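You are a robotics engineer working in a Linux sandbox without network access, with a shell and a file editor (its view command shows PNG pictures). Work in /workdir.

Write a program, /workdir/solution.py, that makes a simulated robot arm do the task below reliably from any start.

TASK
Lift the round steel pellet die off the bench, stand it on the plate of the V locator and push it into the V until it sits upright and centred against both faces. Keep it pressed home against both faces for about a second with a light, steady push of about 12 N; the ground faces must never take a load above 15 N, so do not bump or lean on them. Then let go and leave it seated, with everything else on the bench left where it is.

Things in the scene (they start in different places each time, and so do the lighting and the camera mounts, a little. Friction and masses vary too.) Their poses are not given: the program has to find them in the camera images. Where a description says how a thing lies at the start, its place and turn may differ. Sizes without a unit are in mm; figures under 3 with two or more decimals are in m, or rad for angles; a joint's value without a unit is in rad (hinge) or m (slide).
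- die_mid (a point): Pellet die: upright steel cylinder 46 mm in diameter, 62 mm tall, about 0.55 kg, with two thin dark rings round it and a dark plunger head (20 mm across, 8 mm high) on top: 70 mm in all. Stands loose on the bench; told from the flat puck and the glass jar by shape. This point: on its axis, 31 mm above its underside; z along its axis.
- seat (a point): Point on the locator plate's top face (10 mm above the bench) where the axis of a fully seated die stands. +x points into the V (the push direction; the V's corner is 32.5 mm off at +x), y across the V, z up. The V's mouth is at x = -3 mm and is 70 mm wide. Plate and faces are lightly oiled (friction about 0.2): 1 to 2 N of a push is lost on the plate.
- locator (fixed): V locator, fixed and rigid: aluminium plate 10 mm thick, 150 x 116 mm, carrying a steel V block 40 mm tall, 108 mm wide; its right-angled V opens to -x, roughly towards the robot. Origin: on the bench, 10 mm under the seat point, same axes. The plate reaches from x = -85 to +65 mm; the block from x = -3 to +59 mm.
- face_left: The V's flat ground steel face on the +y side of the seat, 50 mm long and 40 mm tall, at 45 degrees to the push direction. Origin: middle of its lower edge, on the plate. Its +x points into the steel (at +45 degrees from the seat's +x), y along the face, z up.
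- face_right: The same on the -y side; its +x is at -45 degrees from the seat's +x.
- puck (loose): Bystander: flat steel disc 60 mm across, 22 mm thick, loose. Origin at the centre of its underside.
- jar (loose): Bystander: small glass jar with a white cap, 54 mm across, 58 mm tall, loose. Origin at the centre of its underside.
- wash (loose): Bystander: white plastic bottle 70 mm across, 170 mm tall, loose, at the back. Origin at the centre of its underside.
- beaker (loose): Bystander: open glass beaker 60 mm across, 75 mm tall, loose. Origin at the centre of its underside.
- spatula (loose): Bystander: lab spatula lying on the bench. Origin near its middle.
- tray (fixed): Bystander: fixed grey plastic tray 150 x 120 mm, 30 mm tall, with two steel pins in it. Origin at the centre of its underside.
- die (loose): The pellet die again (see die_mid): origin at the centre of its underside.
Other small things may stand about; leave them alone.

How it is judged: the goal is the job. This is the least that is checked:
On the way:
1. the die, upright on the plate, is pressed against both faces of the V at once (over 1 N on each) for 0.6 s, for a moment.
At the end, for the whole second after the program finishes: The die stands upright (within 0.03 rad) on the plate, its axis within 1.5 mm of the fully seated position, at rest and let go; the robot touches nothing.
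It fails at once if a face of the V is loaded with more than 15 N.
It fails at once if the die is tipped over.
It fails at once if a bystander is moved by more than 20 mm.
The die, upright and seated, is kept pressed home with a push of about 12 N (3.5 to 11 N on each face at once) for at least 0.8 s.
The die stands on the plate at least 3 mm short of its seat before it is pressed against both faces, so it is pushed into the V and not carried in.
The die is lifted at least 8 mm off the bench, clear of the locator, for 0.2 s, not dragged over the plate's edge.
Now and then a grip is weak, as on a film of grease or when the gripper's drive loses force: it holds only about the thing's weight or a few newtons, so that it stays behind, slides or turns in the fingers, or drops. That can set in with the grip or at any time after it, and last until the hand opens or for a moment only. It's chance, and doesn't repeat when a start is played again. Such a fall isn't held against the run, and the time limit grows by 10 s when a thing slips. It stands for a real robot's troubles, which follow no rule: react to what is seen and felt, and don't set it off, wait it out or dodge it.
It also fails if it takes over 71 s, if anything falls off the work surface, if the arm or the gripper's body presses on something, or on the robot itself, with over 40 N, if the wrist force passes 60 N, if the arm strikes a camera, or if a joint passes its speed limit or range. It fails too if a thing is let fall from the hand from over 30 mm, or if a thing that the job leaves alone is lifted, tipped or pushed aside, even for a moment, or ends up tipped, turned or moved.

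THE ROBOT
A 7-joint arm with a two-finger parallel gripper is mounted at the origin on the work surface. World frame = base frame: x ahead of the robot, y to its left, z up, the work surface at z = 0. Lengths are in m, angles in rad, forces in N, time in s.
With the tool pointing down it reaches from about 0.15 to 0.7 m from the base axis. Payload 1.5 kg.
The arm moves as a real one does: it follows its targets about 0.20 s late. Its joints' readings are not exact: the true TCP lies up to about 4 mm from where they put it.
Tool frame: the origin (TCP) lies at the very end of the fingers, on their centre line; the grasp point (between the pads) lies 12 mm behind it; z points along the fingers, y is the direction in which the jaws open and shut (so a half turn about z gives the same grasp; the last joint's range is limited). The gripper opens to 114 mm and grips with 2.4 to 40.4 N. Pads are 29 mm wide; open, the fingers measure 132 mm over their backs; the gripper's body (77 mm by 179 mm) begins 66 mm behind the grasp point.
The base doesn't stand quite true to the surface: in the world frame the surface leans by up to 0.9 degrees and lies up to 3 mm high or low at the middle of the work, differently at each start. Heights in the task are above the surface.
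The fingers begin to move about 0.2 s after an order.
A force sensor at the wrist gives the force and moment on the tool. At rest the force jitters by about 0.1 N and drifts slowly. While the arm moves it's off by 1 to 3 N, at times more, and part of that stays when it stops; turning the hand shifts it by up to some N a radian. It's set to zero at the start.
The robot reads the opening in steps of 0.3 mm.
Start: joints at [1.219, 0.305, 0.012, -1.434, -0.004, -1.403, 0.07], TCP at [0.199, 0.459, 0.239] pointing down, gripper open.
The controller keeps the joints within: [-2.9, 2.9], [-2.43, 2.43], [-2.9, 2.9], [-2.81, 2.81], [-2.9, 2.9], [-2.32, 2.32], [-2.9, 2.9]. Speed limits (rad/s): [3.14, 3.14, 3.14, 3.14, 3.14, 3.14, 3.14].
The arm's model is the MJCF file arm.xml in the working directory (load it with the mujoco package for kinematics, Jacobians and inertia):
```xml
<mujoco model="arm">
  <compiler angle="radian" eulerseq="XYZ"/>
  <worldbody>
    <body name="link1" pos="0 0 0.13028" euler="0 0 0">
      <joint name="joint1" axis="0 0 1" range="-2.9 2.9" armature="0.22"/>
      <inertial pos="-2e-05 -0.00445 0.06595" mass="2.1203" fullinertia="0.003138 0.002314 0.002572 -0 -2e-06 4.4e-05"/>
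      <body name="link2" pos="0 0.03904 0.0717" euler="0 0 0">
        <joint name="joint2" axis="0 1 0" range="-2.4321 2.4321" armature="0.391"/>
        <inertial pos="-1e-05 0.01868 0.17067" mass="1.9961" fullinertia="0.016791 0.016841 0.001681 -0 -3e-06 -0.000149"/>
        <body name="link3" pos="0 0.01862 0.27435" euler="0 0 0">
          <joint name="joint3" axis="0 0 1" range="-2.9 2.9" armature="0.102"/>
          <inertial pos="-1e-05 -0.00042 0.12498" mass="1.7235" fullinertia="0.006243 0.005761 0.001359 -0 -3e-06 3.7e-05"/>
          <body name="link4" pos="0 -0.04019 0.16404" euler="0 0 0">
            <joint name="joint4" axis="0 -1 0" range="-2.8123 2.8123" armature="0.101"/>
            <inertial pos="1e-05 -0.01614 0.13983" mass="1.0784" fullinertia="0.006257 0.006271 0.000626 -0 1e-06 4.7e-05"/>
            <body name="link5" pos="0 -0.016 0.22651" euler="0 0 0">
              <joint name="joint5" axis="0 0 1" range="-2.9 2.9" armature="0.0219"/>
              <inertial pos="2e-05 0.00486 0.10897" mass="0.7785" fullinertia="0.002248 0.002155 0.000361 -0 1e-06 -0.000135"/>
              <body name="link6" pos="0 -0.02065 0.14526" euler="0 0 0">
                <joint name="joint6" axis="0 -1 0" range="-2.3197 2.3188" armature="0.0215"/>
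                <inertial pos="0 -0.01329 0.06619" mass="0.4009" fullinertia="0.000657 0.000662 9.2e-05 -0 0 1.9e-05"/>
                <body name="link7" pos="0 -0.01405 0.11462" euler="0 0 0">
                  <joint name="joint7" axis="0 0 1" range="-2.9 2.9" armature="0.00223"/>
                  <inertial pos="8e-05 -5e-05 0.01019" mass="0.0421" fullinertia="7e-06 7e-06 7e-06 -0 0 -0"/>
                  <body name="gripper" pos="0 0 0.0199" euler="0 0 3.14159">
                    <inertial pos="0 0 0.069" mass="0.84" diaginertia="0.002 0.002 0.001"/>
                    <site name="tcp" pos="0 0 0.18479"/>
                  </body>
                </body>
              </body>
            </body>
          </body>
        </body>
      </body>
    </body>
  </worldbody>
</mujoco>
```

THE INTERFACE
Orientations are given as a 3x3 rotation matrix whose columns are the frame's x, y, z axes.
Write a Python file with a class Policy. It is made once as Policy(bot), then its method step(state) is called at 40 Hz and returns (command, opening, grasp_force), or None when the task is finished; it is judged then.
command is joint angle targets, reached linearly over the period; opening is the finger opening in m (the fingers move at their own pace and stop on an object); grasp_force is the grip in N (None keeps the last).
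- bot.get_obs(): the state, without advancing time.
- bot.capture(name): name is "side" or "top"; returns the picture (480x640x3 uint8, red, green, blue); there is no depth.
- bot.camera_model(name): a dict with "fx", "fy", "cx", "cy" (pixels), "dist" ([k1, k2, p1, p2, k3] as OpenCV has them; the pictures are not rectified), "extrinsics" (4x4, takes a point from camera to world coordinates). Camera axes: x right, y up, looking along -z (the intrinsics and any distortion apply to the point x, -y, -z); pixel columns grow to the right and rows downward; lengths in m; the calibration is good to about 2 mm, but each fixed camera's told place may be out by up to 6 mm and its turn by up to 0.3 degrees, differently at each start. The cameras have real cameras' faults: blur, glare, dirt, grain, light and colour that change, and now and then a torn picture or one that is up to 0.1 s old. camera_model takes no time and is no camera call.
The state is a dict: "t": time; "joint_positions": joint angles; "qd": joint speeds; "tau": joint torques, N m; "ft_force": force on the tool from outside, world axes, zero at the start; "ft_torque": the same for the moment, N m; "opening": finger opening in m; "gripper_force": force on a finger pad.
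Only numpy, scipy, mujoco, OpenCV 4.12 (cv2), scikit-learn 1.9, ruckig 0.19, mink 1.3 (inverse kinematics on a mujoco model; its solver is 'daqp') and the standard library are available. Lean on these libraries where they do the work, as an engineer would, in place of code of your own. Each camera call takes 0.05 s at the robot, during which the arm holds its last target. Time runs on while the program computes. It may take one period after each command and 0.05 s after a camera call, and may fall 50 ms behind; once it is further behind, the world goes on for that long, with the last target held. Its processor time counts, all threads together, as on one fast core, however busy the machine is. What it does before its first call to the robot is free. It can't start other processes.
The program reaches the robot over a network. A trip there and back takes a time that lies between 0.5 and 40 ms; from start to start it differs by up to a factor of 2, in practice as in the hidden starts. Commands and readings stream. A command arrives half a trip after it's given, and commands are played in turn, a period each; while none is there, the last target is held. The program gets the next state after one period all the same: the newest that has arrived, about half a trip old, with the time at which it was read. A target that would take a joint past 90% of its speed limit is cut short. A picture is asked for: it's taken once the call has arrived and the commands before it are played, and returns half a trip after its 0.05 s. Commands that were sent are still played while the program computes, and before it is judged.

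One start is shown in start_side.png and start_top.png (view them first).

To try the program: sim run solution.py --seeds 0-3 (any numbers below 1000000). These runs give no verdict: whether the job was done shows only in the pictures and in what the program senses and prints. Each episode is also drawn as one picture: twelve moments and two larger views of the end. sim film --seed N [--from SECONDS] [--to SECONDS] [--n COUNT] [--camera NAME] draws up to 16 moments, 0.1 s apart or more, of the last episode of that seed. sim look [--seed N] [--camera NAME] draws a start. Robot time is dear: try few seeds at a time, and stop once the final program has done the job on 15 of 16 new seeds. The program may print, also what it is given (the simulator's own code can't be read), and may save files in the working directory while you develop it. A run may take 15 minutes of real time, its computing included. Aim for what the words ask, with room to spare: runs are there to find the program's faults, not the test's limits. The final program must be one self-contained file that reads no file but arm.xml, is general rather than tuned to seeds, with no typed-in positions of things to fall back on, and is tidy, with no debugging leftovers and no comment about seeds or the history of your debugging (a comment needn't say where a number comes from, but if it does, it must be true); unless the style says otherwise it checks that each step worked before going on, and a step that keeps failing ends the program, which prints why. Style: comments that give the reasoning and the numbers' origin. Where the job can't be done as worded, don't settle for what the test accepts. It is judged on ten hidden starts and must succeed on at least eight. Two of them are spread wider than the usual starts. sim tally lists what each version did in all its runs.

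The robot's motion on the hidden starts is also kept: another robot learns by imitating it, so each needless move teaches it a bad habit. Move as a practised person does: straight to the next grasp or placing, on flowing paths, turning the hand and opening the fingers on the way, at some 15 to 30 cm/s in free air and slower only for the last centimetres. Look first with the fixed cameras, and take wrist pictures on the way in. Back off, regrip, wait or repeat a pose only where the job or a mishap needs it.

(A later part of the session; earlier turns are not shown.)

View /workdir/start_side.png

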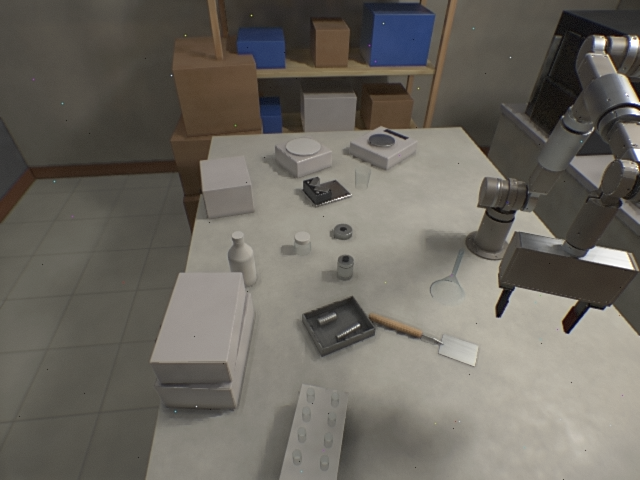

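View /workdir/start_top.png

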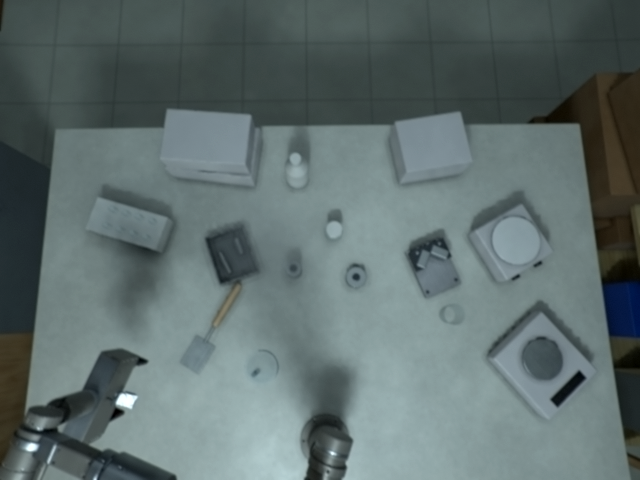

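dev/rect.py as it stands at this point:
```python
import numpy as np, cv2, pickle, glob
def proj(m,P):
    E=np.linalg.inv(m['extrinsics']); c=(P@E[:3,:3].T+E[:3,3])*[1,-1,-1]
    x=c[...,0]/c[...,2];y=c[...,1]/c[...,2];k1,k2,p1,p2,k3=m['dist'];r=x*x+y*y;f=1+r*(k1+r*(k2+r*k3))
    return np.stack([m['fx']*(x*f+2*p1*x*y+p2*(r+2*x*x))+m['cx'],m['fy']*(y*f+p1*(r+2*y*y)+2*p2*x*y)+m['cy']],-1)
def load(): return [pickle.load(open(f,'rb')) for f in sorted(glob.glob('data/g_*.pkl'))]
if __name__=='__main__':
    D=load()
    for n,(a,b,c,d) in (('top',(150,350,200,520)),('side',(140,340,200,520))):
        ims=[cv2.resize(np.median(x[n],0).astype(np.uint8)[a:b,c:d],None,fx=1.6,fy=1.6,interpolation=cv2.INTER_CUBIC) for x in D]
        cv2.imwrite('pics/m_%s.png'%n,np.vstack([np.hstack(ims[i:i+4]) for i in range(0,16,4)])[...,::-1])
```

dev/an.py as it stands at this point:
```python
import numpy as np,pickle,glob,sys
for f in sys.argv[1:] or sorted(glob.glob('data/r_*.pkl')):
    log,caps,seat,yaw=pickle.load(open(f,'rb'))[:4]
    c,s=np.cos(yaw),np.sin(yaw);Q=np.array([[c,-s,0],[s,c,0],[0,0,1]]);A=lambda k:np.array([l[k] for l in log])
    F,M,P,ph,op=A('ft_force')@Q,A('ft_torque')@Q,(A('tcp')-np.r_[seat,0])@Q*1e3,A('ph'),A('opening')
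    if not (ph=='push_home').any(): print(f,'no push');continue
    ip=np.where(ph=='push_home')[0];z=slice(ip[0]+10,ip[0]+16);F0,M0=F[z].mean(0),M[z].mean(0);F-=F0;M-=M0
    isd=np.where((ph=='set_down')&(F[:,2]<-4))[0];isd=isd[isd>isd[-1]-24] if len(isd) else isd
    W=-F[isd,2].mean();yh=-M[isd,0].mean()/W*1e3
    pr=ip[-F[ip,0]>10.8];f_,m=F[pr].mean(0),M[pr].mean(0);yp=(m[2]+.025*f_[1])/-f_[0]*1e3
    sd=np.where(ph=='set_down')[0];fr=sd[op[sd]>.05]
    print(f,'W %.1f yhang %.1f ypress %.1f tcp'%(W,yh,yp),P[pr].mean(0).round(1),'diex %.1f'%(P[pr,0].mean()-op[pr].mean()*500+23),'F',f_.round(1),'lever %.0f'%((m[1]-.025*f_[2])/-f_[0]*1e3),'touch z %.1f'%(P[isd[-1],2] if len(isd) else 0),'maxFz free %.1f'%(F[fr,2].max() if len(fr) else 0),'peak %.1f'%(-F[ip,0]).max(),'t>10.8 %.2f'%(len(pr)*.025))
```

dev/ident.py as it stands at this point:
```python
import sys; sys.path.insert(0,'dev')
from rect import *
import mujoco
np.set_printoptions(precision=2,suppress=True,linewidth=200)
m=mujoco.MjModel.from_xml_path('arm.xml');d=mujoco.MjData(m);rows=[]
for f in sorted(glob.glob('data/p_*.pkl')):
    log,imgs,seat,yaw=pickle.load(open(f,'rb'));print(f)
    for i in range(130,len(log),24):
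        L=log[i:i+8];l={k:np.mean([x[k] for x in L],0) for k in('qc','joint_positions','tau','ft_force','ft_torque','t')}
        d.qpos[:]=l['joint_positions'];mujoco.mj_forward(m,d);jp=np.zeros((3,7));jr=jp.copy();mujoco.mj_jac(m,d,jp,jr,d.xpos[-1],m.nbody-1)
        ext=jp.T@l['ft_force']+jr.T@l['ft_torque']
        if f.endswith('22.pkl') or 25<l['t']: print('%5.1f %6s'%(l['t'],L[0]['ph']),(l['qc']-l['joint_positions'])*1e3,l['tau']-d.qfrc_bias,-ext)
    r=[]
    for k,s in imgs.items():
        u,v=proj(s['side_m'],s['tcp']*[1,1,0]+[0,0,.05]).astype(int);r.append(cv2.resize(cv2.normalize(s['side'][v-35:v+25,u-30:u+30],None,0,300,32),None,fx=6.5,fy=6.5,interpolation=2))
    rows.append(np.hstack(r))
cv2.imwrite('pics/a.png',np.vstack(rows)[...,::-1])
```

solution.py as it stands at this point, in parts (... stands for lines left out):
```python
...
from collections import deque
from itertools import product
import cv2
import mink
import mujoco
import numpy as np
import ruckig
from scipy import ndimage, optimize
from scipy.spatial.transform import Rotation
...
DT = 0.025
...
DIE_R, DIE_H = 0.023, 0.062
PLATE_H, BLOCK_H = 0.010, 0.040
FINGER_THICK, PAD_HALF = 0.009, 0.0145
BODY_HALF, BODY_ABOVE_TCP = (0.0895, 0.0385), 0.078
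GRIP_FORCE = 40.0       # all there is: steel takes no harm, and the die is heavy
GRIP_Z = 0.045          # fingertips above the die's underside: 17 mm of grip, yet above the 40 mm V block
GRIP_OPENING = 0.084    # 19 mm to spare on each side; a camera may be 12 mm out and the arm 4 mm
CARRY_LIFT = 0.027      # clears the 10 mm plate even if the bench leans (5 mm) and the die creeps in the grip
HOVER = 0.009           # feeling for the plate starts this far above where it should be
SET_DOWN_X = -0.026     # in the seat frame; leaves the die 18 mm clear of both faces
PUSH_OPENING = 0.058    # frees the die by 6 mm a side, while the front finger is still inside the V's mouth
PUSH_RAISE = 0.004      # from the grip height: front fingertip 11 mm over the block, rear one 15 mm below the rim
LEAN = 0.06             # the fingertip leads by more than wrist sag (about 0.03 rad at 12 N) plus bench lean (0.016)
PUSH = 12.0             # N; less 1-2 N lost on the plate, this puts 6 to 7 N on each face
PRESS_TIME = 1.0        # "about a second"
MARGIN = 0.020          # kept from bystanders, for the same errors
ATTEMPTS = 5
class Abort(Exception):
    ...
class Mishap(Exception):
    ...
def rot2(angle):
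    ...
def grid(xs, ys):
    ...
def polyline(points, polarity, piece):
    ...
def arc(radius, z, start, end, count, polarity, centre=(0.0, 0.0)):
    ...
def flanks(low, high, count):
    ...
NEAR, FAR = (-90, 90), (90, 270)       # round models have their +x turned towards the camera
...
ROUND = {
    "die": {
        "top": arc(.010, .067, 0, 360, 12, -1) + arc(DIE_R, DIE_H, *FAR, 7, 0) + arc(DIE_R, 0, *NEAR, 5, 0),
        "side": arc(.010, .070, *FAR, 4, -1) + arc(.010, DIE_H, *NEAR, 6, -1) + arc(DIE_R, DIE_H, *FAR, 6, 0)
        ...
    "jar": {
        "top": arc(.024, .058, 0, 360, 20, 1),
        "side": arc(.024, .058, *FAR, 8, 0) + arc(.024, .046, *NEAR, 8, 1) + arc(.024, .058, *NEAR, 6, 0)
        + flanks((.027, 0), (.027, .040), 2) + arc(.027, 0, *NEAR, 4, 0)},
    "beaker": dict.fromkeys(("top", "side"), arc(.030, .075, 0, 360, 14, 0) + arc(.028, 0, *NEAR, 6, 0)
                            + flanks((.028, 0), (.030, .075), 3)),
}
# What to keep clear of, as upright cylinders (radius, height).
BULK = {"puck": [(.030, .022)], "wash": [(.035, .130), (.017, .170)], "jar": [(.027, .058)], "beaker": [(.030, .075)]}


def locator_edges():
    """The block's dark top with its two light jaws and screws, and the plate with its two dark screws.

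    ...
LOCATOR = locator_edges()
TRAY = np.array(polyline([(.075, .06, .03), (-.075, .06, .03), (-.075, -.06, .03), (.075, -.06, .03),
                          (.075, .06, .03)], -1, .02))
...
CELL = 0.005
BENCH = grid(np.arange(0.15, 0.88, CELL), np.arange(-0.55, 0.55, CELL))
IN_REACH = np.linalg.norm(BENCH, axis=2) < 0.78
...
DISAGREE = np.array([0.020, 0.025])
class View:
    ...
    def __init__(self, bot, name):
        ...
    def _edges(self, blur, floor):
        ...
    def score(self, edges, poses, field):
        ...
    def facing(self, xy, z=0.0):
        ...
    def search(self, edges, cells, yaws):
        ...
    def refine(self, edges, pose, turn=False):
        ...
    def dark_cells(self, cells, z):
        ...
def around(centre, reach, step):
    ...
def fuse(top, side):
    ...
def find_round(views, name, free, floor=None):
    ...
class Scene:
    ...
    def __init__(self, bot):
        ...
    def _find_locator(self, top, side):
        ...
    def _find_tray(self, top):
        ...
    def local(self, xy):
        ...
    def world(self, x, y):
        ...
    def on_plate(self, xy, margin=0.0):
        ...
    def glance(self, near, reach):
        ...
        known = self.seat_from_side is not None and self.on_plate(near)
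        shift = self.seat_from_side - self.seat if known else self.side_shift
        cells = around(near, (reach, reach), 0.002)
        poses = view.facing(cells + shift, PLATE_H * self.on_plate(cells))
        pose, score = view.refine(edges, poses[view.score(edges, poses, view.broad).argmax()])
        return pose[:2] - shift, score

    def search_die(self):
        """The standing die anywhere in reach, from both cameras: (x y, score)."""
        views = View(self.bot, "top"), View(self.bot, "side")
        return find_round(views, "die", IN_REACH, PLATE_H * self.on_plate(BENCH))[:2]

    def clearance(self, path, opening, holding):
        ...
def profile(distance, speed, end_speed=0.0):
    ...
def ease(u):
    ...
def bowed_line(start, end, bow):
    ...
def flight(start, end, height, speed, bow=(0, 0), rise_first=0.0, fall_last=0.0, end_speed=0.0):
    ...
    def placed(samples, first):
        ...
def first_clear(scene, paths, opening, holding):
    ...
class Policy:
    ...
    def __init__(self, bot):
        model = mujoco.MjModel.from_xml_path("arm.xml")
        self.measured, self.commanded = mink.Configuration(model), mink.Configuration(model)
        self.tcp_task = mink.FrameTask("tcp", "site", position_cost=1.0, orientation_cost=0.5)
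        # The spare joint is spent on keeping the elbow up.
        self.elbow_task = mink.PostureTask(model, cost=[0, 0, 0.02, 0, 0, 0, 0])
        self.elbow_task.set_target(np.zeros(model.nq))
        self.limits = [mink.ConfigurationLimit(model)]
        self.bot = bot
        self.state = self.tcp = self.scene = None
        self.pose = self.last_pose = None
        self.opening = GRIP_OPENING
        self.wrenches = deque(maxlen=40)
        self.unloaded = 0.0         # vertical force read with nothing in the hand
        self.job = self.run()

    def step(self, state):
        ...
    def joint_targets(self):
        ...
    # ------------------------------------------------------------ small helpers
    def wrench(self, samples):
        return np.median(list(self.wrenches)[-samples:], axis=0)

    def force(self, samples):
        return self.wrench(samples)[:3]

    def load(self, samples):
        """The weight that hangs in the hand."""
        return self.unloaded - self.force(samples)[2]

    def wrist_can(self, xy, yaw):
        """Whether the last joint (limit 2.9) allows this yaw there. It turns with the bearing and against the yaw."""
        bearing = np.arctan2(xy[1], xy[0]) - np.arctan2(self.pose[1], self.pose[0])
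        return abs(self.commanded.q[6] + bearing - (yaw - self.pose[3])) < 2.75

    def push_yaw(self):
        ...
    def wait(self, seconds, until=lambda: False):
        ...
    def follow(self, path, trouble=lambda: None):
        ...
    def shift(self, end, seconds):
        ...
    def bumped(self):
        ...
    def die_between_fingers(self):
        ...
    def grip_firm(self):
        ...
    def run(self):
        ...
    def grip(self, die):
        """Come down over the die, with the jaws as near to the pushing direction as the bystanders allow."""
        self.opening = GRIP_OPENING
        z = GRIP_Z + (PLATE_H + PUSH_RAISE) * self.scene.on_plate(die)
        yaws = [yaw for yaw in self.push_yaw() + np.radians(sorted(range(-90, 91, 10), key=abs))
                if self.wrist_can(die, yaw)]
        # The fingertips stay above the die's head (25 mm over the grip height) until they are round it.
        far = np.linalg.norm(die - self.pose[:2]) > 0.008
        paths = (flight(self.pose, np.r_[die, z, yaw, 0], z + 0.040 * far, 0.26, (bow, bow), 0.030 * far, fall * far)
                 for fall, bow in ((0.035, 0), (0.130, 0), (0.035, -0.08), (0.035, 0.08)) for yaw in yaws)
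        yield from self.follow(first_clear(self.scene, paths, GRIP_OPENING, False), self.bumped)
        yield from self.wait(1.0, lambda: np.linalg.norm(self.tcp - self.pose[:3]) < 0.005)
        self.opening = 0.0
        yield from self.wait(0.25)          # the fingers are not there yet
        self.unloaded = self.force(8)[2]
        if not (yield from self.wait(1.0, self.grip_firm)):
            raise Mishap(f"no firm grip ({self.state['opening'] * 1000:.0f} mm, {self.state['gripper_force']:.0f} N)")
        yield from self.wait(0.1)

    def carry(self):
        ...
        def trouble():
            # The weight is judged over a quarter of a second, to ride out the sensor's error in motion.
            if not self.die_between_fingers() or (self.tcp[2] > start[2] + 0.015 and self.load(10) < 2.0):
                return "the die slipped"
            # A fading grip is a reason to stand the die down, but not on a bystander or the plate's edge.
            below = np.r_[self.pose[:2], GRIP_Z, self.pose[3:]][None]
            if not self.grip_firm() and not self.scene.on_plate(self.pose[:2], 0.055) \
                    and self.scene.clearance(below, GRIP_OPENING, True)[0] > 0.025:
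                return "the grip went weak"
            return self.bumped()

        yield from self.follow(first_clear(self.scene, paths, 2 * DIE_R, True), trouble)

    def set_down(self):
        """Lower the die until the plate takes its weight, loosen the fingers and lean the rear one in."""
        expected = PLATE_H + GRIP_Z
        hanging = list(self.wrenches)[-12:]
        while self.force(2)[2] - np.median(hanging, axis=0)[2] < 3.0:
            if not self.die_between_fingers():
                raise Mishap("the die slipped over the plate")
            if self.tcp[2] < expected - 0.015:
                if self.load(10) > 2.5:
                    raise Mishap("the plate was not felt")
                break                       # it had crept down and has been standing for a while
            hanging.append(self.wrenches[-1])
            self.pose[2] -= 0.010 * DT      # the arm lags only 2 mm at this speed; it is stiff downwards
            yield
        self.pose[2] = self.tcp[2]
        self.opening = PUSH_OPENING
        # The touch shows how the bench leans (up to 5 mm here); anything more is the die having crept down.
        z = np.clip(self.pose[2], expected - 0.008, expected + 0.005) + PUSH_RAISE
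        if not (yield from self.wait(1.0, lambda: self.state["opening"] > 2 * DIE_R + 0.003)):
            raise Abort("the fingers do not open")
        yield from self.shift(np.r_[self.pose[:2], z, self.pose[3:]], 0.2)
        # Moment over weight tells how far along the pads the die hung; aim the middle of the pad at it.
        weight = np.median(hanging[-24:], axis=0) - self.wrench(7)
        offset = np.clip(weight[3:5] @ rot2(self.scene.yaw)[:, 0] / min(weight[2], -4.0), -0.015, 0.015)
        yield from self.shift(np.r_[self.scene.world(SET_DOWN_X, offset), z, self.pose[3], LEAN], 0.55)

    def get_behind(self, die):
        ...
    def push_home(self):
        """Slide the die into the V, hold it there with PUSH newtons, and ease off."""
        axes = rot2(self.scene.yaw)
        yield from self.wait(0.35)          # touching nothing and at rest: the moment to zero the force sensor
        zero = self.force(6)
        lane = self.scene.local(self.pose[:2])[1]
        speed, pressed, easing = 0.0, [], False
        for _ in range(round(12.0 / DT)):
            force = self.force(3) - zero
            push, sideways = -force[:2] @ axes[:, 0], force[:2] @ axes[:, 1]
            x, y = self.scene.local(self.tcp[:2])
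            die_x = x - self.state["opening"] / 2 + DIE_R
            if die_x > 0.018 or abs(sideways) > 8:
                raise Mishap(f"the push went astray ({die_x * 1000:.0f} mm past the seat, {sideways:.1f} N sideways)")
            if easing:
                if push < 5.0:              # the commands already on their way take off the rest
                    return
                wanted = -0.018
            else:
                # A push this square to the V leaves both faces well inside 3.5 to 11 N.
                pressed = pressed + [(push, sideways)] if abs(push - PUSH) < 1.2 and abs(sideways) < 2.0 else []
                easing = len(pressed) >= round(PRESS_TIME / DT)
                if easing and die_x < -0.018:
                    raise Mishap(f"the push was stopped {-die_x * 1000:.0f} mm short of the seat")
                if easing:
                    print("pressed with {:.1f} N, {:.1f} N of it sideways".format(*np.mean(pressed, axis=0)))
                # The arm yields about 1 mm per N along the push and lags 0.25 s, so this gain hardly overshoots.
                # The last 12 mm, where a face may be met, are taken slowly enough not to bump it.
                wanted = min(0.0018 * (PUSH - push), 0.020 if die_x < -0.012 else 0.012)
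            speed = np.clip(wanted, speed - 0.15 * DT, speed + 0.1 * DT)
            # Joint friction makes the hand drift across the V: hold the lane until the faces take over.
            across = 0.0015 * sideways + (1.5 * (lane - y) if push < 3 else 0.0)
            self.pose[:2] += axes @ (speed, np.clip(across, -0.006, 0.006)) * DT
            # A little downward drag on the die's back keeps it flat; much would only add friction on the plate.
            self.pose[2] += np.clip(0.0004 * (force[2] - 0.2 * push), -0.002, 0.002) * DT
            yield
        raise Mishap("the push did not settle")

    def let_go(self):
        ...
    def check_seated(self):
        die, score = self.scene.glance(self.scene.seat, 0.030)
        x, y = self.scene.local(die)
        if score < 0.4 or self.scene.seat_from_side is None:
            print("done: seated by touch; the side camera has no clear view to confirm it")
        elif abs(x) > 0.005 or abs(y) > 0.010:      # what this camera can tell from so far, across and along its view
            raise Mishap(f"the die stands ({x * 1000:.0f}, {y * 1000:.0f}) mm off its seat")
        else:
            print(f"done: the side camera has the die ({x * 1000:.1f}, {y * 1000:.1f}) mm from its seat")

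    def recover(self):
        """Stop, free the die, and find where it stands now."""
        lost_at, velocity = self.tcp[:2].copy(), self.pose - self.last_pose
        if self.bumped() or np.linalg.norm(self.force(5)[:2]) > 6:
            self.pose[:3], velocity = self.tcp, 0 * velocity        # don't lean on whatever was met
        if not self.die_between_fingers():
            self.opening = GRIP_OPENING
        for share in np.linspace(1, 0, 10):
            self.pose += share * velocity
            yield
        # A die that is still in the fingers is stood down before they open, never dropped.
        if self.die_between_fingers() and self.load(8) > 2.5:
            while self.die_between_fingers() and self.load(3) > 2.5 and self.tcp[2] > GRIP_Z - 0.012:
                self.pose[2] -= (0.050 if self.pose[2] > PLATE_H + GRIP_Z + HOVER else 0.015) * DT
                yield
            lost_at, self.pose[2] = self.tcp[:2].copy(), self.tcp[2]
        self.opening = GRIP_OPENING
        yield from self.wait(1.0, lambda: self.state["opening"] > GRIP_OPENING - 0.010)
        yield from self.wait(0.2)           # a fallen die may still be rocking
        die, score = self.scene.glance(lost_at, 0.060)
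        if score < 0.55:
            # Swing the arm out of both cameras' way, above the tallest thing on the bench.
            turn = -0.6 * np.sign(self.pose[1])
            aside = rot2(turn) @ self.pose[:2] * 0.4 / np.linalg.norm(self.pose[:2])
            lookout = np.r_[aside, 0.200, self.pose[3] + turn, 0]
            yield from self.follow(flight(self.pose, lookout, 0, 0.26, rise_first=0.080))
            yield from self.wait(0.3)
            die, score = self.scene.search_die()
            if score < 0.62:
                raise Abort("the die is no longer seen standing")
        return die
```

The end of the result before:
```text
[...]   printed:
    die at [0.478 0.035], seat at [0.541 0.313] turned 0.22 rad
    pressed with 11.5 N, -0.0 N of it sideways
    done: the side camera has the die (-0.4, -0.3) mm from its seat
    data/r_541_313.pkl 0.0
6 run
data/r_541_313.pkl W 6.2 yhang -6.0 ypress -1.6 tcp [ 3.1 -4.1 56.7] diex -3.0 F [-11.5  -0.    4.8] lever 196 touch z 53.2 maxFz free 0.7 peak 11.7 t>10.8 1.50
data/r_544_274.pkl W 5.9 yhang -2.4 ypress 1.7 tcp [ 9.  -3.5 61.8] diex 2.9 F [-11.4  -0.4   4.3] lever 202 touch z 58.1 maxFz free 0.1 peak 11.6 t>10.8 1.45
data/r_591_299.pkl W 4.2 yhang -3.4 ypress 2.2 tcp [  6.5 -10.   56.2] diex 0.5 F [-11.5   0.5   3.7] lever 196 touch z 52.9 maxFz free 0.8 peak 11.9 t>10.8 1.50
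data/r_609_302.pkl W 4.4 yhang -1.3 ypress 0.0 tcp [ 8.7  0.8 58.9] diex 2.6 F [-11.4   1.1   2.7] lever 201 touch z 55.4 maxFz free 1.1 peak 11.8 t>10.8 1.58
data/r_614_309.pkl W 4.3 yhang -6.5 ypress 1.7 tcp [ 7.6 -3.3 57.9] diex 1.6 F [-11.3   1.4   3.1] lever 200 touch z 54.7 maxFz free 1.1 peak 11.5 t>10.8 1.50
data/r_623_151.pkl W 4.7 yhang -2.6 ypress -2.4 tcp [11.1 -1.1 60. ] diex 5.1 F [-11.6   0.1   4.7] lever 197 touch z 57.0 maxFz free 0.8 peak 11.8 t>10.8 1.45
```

```bash
cd /workdir; cat > dev/ends.py <<'E'
import sys; sys.path.insert(0,'dev');sys.path.insert(0,'.')
from rect import *
import solution as S
class B:
    def __init__(s,caps,m): s.c=list(caps);s.m=m
    def camera_model(s,n): return s.m[n]
    def capture(s,n): k,im=s.c.pop(0);assert k==n;return im
if __name__=='__main__':
  tiles=[]
  for f in sys.argv[1:]:
    log,caps,seat,yaw,m,_=pickle.load(open(f,'rb'));sc=S.Scene(B(caps[:6]+caps[-3:],m));die,score=sc.glance(sc.seat,.03)
    print(f,'side-fused die',(sc.side_shift*1e3).round(1),'loc',((sc.seat_from_side-sc.seat)*1e3).round(1),'end',(sc.local(die)*1e3).round(1),'%.2f'%score)
    c=proj(m['side'],np.r_[sc.seat_from_side,.035]).astype(int);h=28;k=400/2/h
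    im=np.median([x[1] for x in caps[-3:]],0)[c[1]-h:c[1]+h,c[0]-h:c[0]+h];im=cv2.resize((cv2.normalize(im,None,0,1,32).clip(0,1)**.7*255).astype(np.uint8),(400,400),interpolation=2)
    v=S.View(B(caps[-3:],m),'side')
    for E,po,col in((np.array(S.ROUND['die']['side']),v.facing(sc.seat_from_side,.01)[0],(255,0,0)),(S.LOCATOR,np.r_[sc.seat_from_side,0,yaw],(0,255,0))):
        P=(E[:,:3]+E[:,3:6])/2;P[:,:2]=P[:,:2]@S.rot2(po[3]).T;P+=po[:3]
        for u in proj(m['side'],P): cv2.circle(im,tuple(((u-c+h+.5)*k).astype(int)),1,col,-1)
    cv2.putText(im,f[-11:-4],(5,20),0,.6,(255,255,0));tiles.append(im)
  tiles+=[0*im]*(-len(tiles)%5)
  cv2.imwrite('pics/a.png',np.vstack([np.hstack(tiles[i:i+5]) for i in range(0,len(tiles),5)])[...,::-1])
E
python3 dev/ends.py data/r_* data/old/r_*;  python3 dev/plot.py data/r_591_299.pkl pics/b.png 4
```

View /workdir/pics/a.png

View /workdir/pics/b.png

```text
data/r_541_313.pkl side-fused die [-0.2  8.6] loc [-1.1  7.2] end [-0.4 -0.3] 0.70
data/r_544_274.pkl side-fused die [3.  1.7] loc [ 1.6 -0. ] end [-1.7 -1.8] 0.55
data/r_591_299.pkl side-fused die [2.2 4. ] loc [3.9 5.7] end [ 3.6 -0.6] 0.65
data/r_609_302.pkl side-fused die [-1.7 -3.4] loc [-1.4 -3.1] end [ 0.  -1.2] 0.53
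data/r_614_309.pkl side-fused die [0.4 2.8] loc [0.1 3.8] end [ 0.7 -0.6] 0.55
data/r_623_151.pkl side-fused die [2.9 3.6] loc [3.4 3.3] end [4.8 8. ] 0.48
data/old/r_556_123.pkl side-fused die [2.7 8.2] loc [ 2.8 10.1] end [-1.8 -0.7] 0.50
data/old/r_576_312.pkl side-fused die [-2.6  2.6] loc [-2.3  7.3] end [ 0.2 -1.2] 0.53
data/old/r_581_208.pkl side-fused die [0.5 4.4] loc [0.1 3.2] end [-1.6  1.2] 0.53
data/old/r_612_227.pkl side-fused die [ 2.2 -5.6] loc [ 2.6 -4.1] end [-1.1 -3.3] 0.53
```

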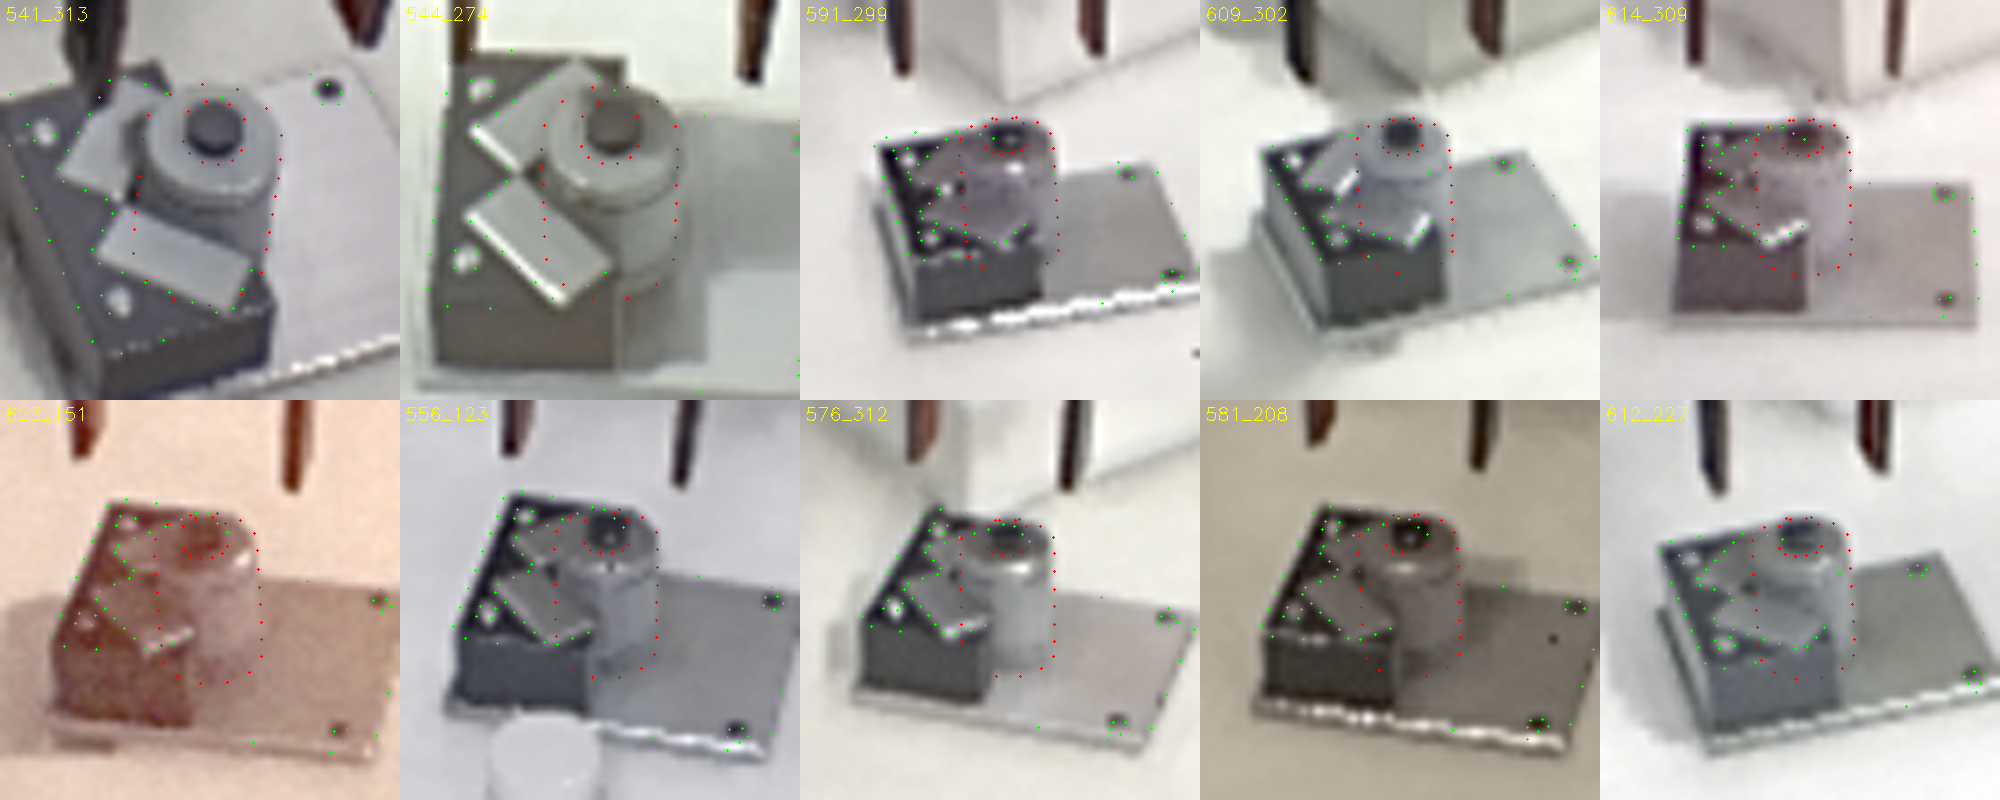

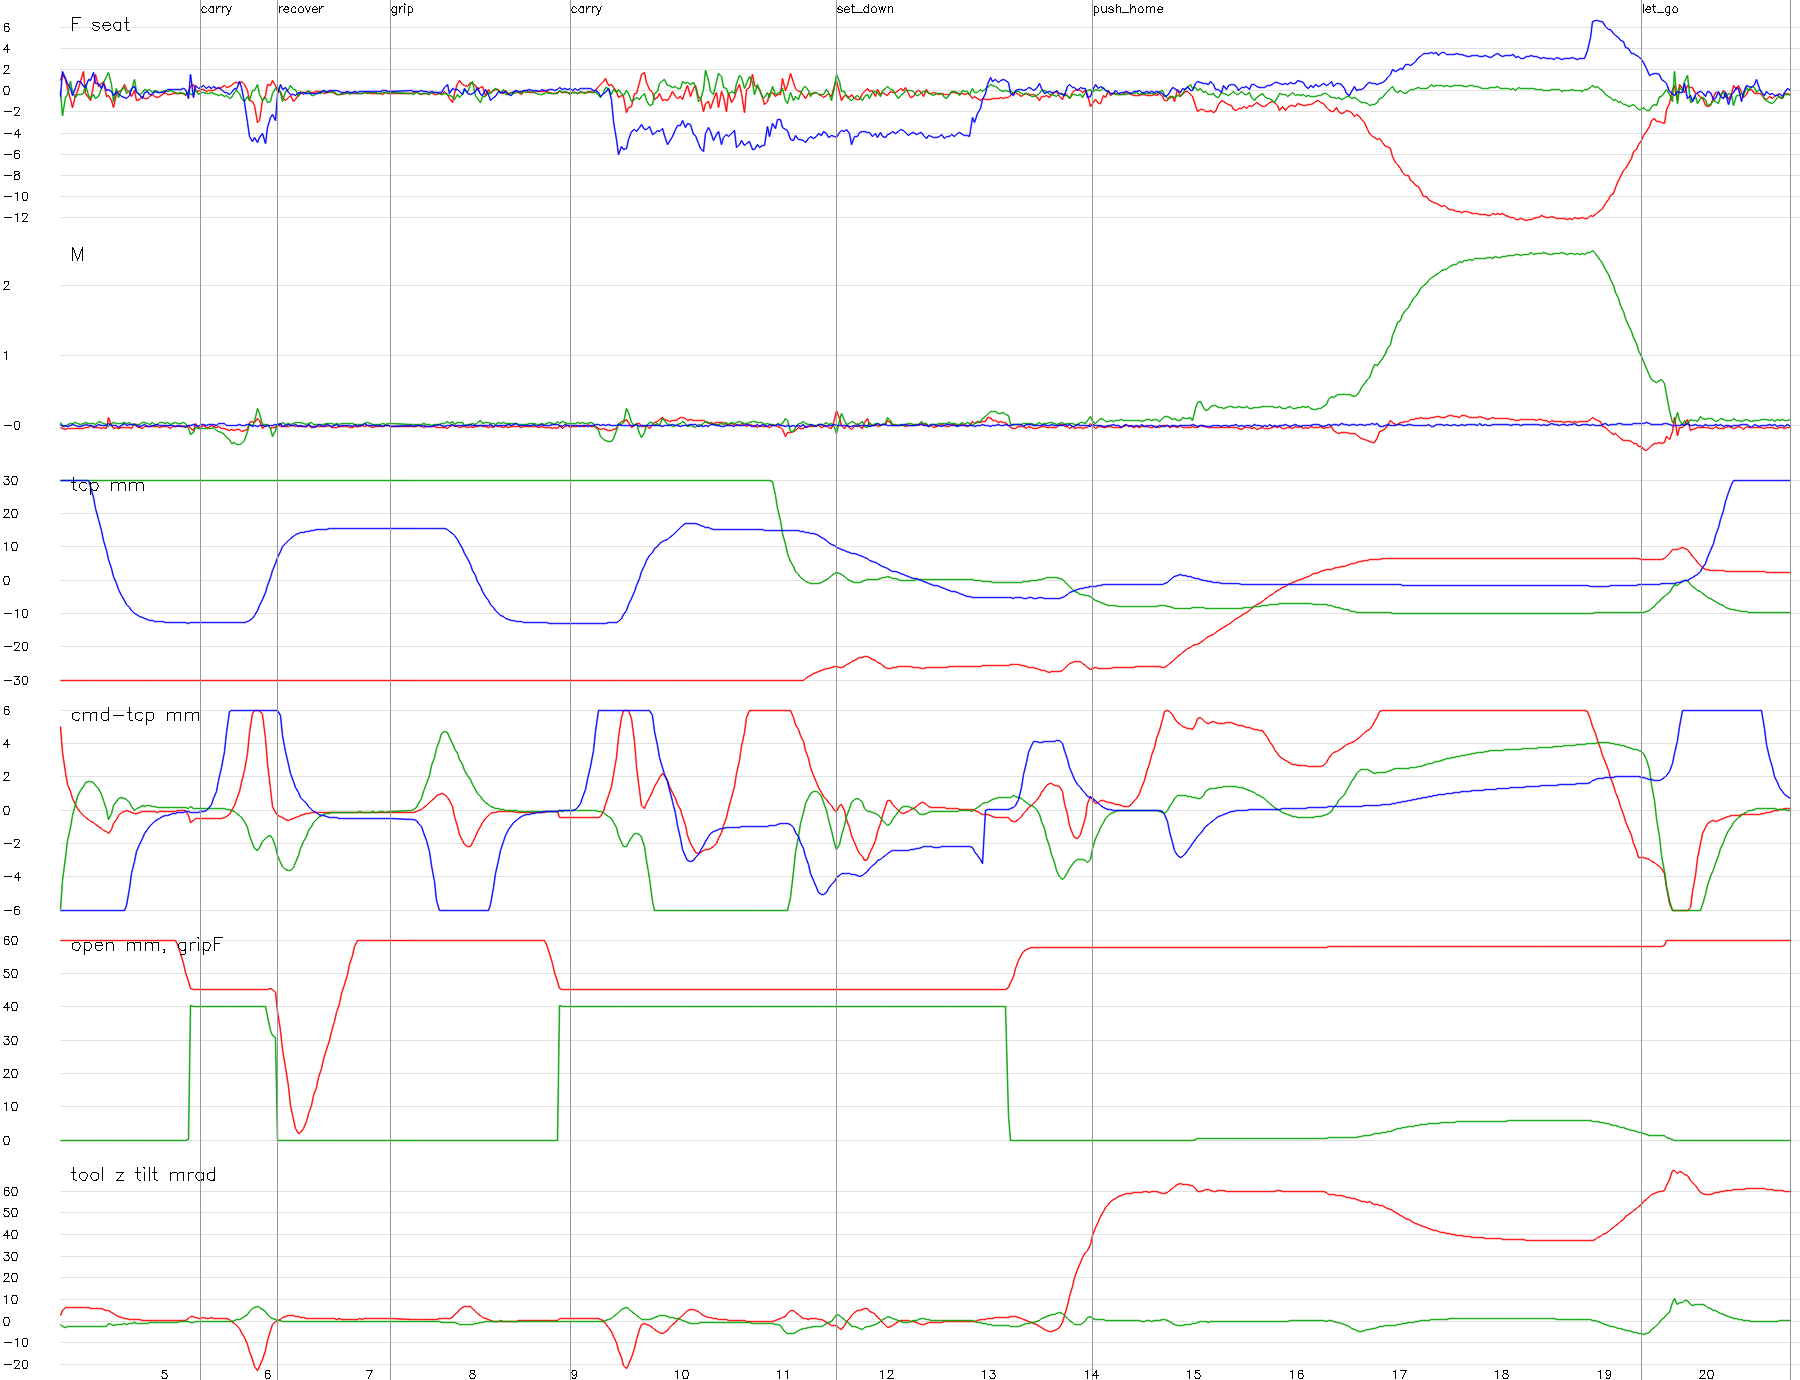

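```bash
cd /workdir; python3 - <<'E'
s=open('solution.py').read()
def R(a,b):
    global s
    assert s.count(a)==1,a
    s=s.replace(a,b)
R('''        self.unloaded = 0.0         # vertical force read with nothing in the hand
''','')
R('''    def load(self, samples):
        """The weight that hangs in the hand."""
        return self.unloaded - self.force(samples)[2]

''','')
R('''        yield from self.wait(0.25)          # the fingers are not there yet
        self.unloaded = self.force(8)[2]
        if not (yield from self.wait(1.0, self.grip_firm)):''','''        if not (yield from self.wait(1.2, self.grip_firm)):''')
R('''            # The weight is judged over a quarter of a second, to ride out the sensor's error in motion.
            if not self.die_between_fingers() or (self.tcp[2] > start[2] + 0.015 and self.load(10) < 2.0):
''','''            # A slip shows in the fingers closing. The weight is too near the sensor's error in motion to go by.
            if not self.die_between_fingers():
''')
a=s.index('    def set_down(self):');b=s.index('        # Moment over weight')
s=s[:a]+'''    def stand_and_loosen(self, surface):
        """Lower the die until the surface takes its weight, then free it. Returns the wrench it caused hanging."""
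        hanging = list(self.wrenches)[-12:]
        # The lower bound ends the search if the die has crept down in the grip and stands already.
        while self.die_between_fingers() and self.tcp[2] > surface + GRIP_Z - 0.010:
            if self.force(2)[2] - np.median(hanging, axis=0)[2] > 3.0:      # of the die's 4 to 6 N
                break
            hanging.append(self.wrenches[-1])
            # The arm is stiff downwards; at 10 mm/s it lags only 2 mm, which keeps the touch light.
            self.pose[2] -= (0.040 if self.pose[2] > surface + GRIP_Z + HOVER + 0.001 else 0.010) * DT
            yield
        self.pose[2] = self.tcp[2]
        self.opening = PUSH_OPENING
        return np.median(hanging[-24:], axis=0)

    def set_down(self):
        """Stand the die on the plate and lean the rear finger in behind it."""
        hanging = yield from self.stand_and_loosen(PLATE_H)
        if not self.die_between_fingers():
            raise Mishap("the die slipped over the plate")
        if not (yield from self.wait(1.0, lambda: self.state["opening"] > 2 * DIE_R + 0.003)):
            raise Abort("the fingers do not open")
        # The touch shows how the bench leans (up to 5 mm here); anything more is the die having crept down.
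        z = PLATE_H + GRIP_Z + np.clip(self.pose[2] - PLATE_H - GRIP_Z, -0.005, 0.005) + PUSH_RAISE
        yield from self.shift(np.r_[self.pose[:2], z, self.pose[3:]], 0.2)
'''+s[b:]
R("weight = np.median(hanging[-24:], axis=0) - self.wrench(7)","weight = hanging - self.wrench(7)")
R("if push < 5.0:              # the commands already on their way take off the rest","if push < 8.0:              # the commands already on their way take off most of the rest")
R('''        if not self.die_between_fingers():
            self.opening = GRIP_OPENING
        for share''','''        if not self.die_between_fingers():
            self.opening = max(self.opening, PUSH_OPENING)
        for share''')
a=s.index('        # A die that is still in the fingers');b=s.index('        die, score = self.scene.glance(lost_at')
s=s[:a]+'''        surface = PLATE_H * self.scene.on_plate(self.pose[:2], DIE_R)
        if self.opening == 0:               # a die that is still in the fingers is stood down, never dropped
            yield from self.stand_and_loosen(surface)
            lost_at = self.tcp[:2].copy()
        yield from self.wait(1.0, lambda: self.state["opening"] > PUSH_OPENING - 0.005)
        # On the plate the fingers open wide only once they are above the V block.
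        if surface and self.pose[2] < PLATE_H + GRIP_Z + HOVER:
            yield from self.shift(np.r_[self.pose[:2], PLATE_H + GRIP_Z + HOVER, self.pose[3:]], 0.4)
        self.opening = GRIP_OPENING
        yield from self.wait(0.4)           # clears the view, and lets a fallen die stop rocking
'''+s[b:]
R('''        die, score = self.scene.glance(self.scene.seat, 0.030)
        x, y = self.scene.local(die)
        if score < 0.4 or self.scene.seat_from_side is None:
            print("done: seated by touch; the side camera has no clear view to confirm it")
        elif abs(x) > 0.005 or abs(y) > 0.010:      # what this camera can tell from so far, across and along its view
            raise Mishap(f"the die stands ({x * 1000:.0f}, {y * 1000:.0f}) mm off its seat")
        else:
            print(f"done: the side camera has the die ({x * 1000:.1f}, {y * 1000:.1f}) mm from its seat")
''','''        short, score = self.scene.short_of_seat()
        if score < 0.5:
            print("done: seated by touch; the side camera has no clear view to confirm it")
        elif short > 0.004:                 # a pixel is 2 to 3.5 mm there
            raise Mishap(f"the die stands {short * 1000:.0f} mm short of its seat")
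        else:
            print(f"done: the side camera has the die {abs(short) * 1000:.1f} mm from its seat")
''')
R('''    def search_die(self):''','''    def short_of_seat(self):
        """How far out along the V's axis the die stands, as the side camera sees it: (distance, score)."""
        if self.seat_from_side is None:
            return 0.0, 0.0
        view = View(self.bot, "side")
        distances = np.arange(-0.003, 0.030, 0.00025)
        poses = view.facing(self.seat_from_side - np.outer(distances, rot2(self.yaw)[:, 0]), PLATE_H)
        best = view.score(DIE_IN_V, poses, view.sharp).argmax()
        return distances[best], view.score(DIE_IN_V, poses[best], view.broad)[0]

    def search_die(self):''')
R('''# What to keep clear of''','''# What the V block leaves in plain sight from the side: the head, and the rim and flank on the robot's side.
DIE_IN_V = (arc(.010, .070, *FAR, 4, -1) + arc(.010, DIE_H, *NEAR, 6, -1) + arc(DIE_R, DIE_H, 90, 165, 3, 0)
            + polyline([(0, DIE_R, 0.030), (0, DIE_R, DIE_H)], 0, 0.008))
# What to keep clear of''')
open('solution.py','w').write(s)
t=open('dev/ends.py').read()
t=t.replace("die,score=sc.glance(sc.seat,.03)","die,score=sc.short_of_seat()").replace("(sc.local(die)*1e3).round(1)","round(die*1e3,1)")
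open('dev/ends.py','w').write(t)
E
python3 dev/ends.py data/r_* data/old/r_*; mv data/r_* data/old
cat > dev/inj.py <<'E'
def inject(s,st,nm,r):
    # development only: one let-go of the die part-way along the carry, and pictures of the pressed die
    sc=s.scene
    if nm=='carry' and not hasattr(s,'drop'):
        d=np.linalg.norm(s.tcp[:2]-sc.world(SET_DOWN_X,0)); lim=[.17,.10,.05,.01][int(sc.die[0]*1000)%4]
        if d<lim and s.tcp[2]>.065: s.drop=8; print('inject at',round(st['t'],2),round(d,3),round(s.tcp[2],3))
    if getattr(s,'drop',0)>0: s.drop-=1; return r[0],.052,r[2]
    if nm=='push_home' and not hasattr(s,'shot'):
        s.n=getattr(s,'n',0)+(np.linalg.norm(st['ft_force'][:2])>10.5)
        if s.n==25:
            s.shot=View(s.bot.b,'side')
    if nm=='let_go': s.lg=1
    return r
_cs=_P.check_seated
def cs(s):
    if hasattr(s,'shot'):
        v=View(s.bot.b,'side');p0=v.facing(s.scene.seat_from_side,PLATE_H)[0];H=DIE_IN_V[:13]
        print('moved on release, mm',(rot2(s.scene.yaw).T@(v.refine(H,p0)[0]-s.shot.refine(H,p0)[0])[:2]*1e3).round(2))
    _cs(s)
Policy.check_seated=cs
E
cat solution.py dev/tail.py dev/inj.py > dev/x.py; sim run dev/x.py --seeds 10-15 | grep -v drawn; python3 dev/an.py
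```

```text
data/r_541_313.pkl side-fused die [-0.2  8.6] loc [-1.1  7.2] end 0.0 0.95
data/r_544_274.pkl side-fused die [3.  1.7] loc [ 1.6 -0. ] end 1.8 0.85
data/r_591_299.pkl side-fused die [2.2 4. ] loc [3.9 5.7] end -0.7 0.88
data/r_609_302.pkl side-fused die [-1.7 -3.4] loc [-1.4 -3.1] end -1.2 0.78
data/r_614_309.pkl side-fused die [0.4 2.8] loc [0.1 3.8] end -1.0 0.79
data/r_623_151.pkl side-fused die [2.9 3.6] loc [3.4 3.3] end 0.0 0.68
data/old/r_556_123.pkl side-fused die [2.7 8.2] loc [ 2.8 10.1] end 0.8 0.83
data/old/r_576_312.pkl side-fused die [-2.6  2.6] loc [-2.3  7.3] end -1.5 0.82
data/old/r_581_208.pkl side-fused die [0.5 4.4] loc [0.1 3.2] end 1.0 0.80
data/old/r_612_227.pkl side-fused die [ 2.2 -5.6] loc [ 2.6 -4.1] end -1.2 0.81
seed 10: ran (18.92 s, 0.45 s of it while the program computed)
  peaks (forces smoothed over 0.04 s; joint_speed as a share of its limit): {'wrist_N': 13.27, 'joint_speed': 0.22}
  printed:
    die at [ 0.483 -0.023], seat at [ 0.681 -0.127] turned -0.28 rad
    inject at 7.01 0.05 0.074
    7.3 s: the die slipped
    pressed with 11.7 N, -0.9 N of it sideways
    moved on release, mm [ 1.94 -0.64]
    done: the side camera has the die 1.5 mm from its seat
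    data/r_680_127.pkl 0.0
seed 11: ran (20.25 s, 0.36 s of it while the program computed)
  peaks (forces smoothed over 0.04 s; joint_speed as a share of its limit): {'wrist_N': 12.29, 'joint_speed': 0.3}
  printed:
    die at [0.526 0.115], seat at [ 0.477 -0.261] turned 0.28 rad
    inject at 7.58 0.048 0.093
    7.9 s: the die slipped
    pressed with 11.3 N, 0.3 N of it sideways
    moved on release, mm [-1.56 -6.59]
    done: the side camera has the die 0.7 mm from its seat
    data/r_477_261.pkl 0.0
seed 12: ran (21.45 s, 0.57 s of it while the program computed)
  peaks (forces smoothed over 0.04 s; joint_speed as a share of its limit): {'wrist_N': 13.04, 'joint_speed': 0.24}
  printed:
    die at [ 0.463 -0.061], seat at [0.627 0.244] turned -0.26 rad
    inject at 7.92 0.049 0.073
    8.2 s: the die slipped
    pressed with 11.2 N, -1.3 N of it sideways
    moved on release, mm [-0.   -0.97]
    done: the side camera has the die 1.3 mm from its seat
    data/r_627_244.pkl 0.0
seed 13: ran (23.62 s, 0.59 s of it while the program computed)
  peaks (forces smoothed over 0.04 s; joint_speed as a share of its limit): {'wrist_N': 13.16, 'joint_speed': 0.41}
  printed:
    die at [0.625 0.087], seat at [0.593 0.278] turned 0.04 rad
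    inject at 6.94 0.095 0.073
    7.2 s: the die slipped
    pressed with 11.5 N, -1.0 N of it sideways
    moved on release, mm [0.21 0.5 ]
    done: the side camera has the die 0.5 mm from its seat
    data/r_593_278.pkl 0.0
seed 14: ran (14.32 s, 0.33 s of it while the program computed)
  peaks (forces smoothed over 0.04 s; joint_speed as a share of its limit): {'wrist_N': 7.82, 'joint_speed': 0.19}
  printed:
    die at [ 0.642 -0.044], seat at [0.52  0.296] turned 0.15 rad
    inject at 7.92 0.099 0.121
    8.2 s: the die slipped
    stopped: the die is no longer seen standing
    data/r_520_295.pkl 0.058
seed 15: ran (13.2 s, 0.35 s of it while the program computed)
  peaks (forces smoothed over 0.04 s; joint_speed as a share of its limit): {'wrist_N': 8.36, 'joint_speed': 0.28}
  printed:
    die at [0.515 0.057], seat at [ 0.664 -0.117] turned -0.37 rad
    inject at 6.81 0.047 0.124
    7.1 s: the die slipped
    stopped: the die is no longer seen standing
    data/r_664_117.pkl 0.058
6 run
data/r_477_261.pkl W nan yhang nan ypress 1.0 tcp [18.9 -2.7 58.2] diex -0.2 F [-11.4   0.2   3.1] lever 202 touch z 0.0 maxFz free 0.0 peak 11.9 t>10.8 1.50
data/r_520_295.pkl no push
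data/r_593_278.pkl W 6.5 yhang -3.0 ypress -0.4 tcp [ 8.2 -6.3 62.9] diex 2.1 F [-11.5  -0.7   4.3] lever 198 touch z 59.4 maxFz free 0.3 peak 11.7 t>10.8 1.50
data/r_627_244.pkl W nan yhang nan ypress -7.3 tcp [21.4  3.7 58.4] diex 2.3 F [-11.3  -1.1   4. ] lever 201 touch z 0.0 maxFz free 0.0 peak 11.6 t>10.8 1.40
data/r_664_117.pkl no push
data/r_680_127.pkl W nan yhang nan ypress -5.7 tcp [23.9 -0.1 57.8] diex 4.8 F [-11.7  -0.7   4.2] lever 200 touch z 0.0 maxFz free 0.0 peak 12.0 t>10.8 1.43
/workdir/dev/an.py:9: RuntimeWarning: Mean of empty slice.
  W=-F[isd,2].mean();yh=-M[isd,0].mean()/W*1e3
numpy/_core/_methods.py:144: RuntimeWarning: invalid value encountered in scalar divide
  ret = ret.dtype.type(ret / rcount)
```

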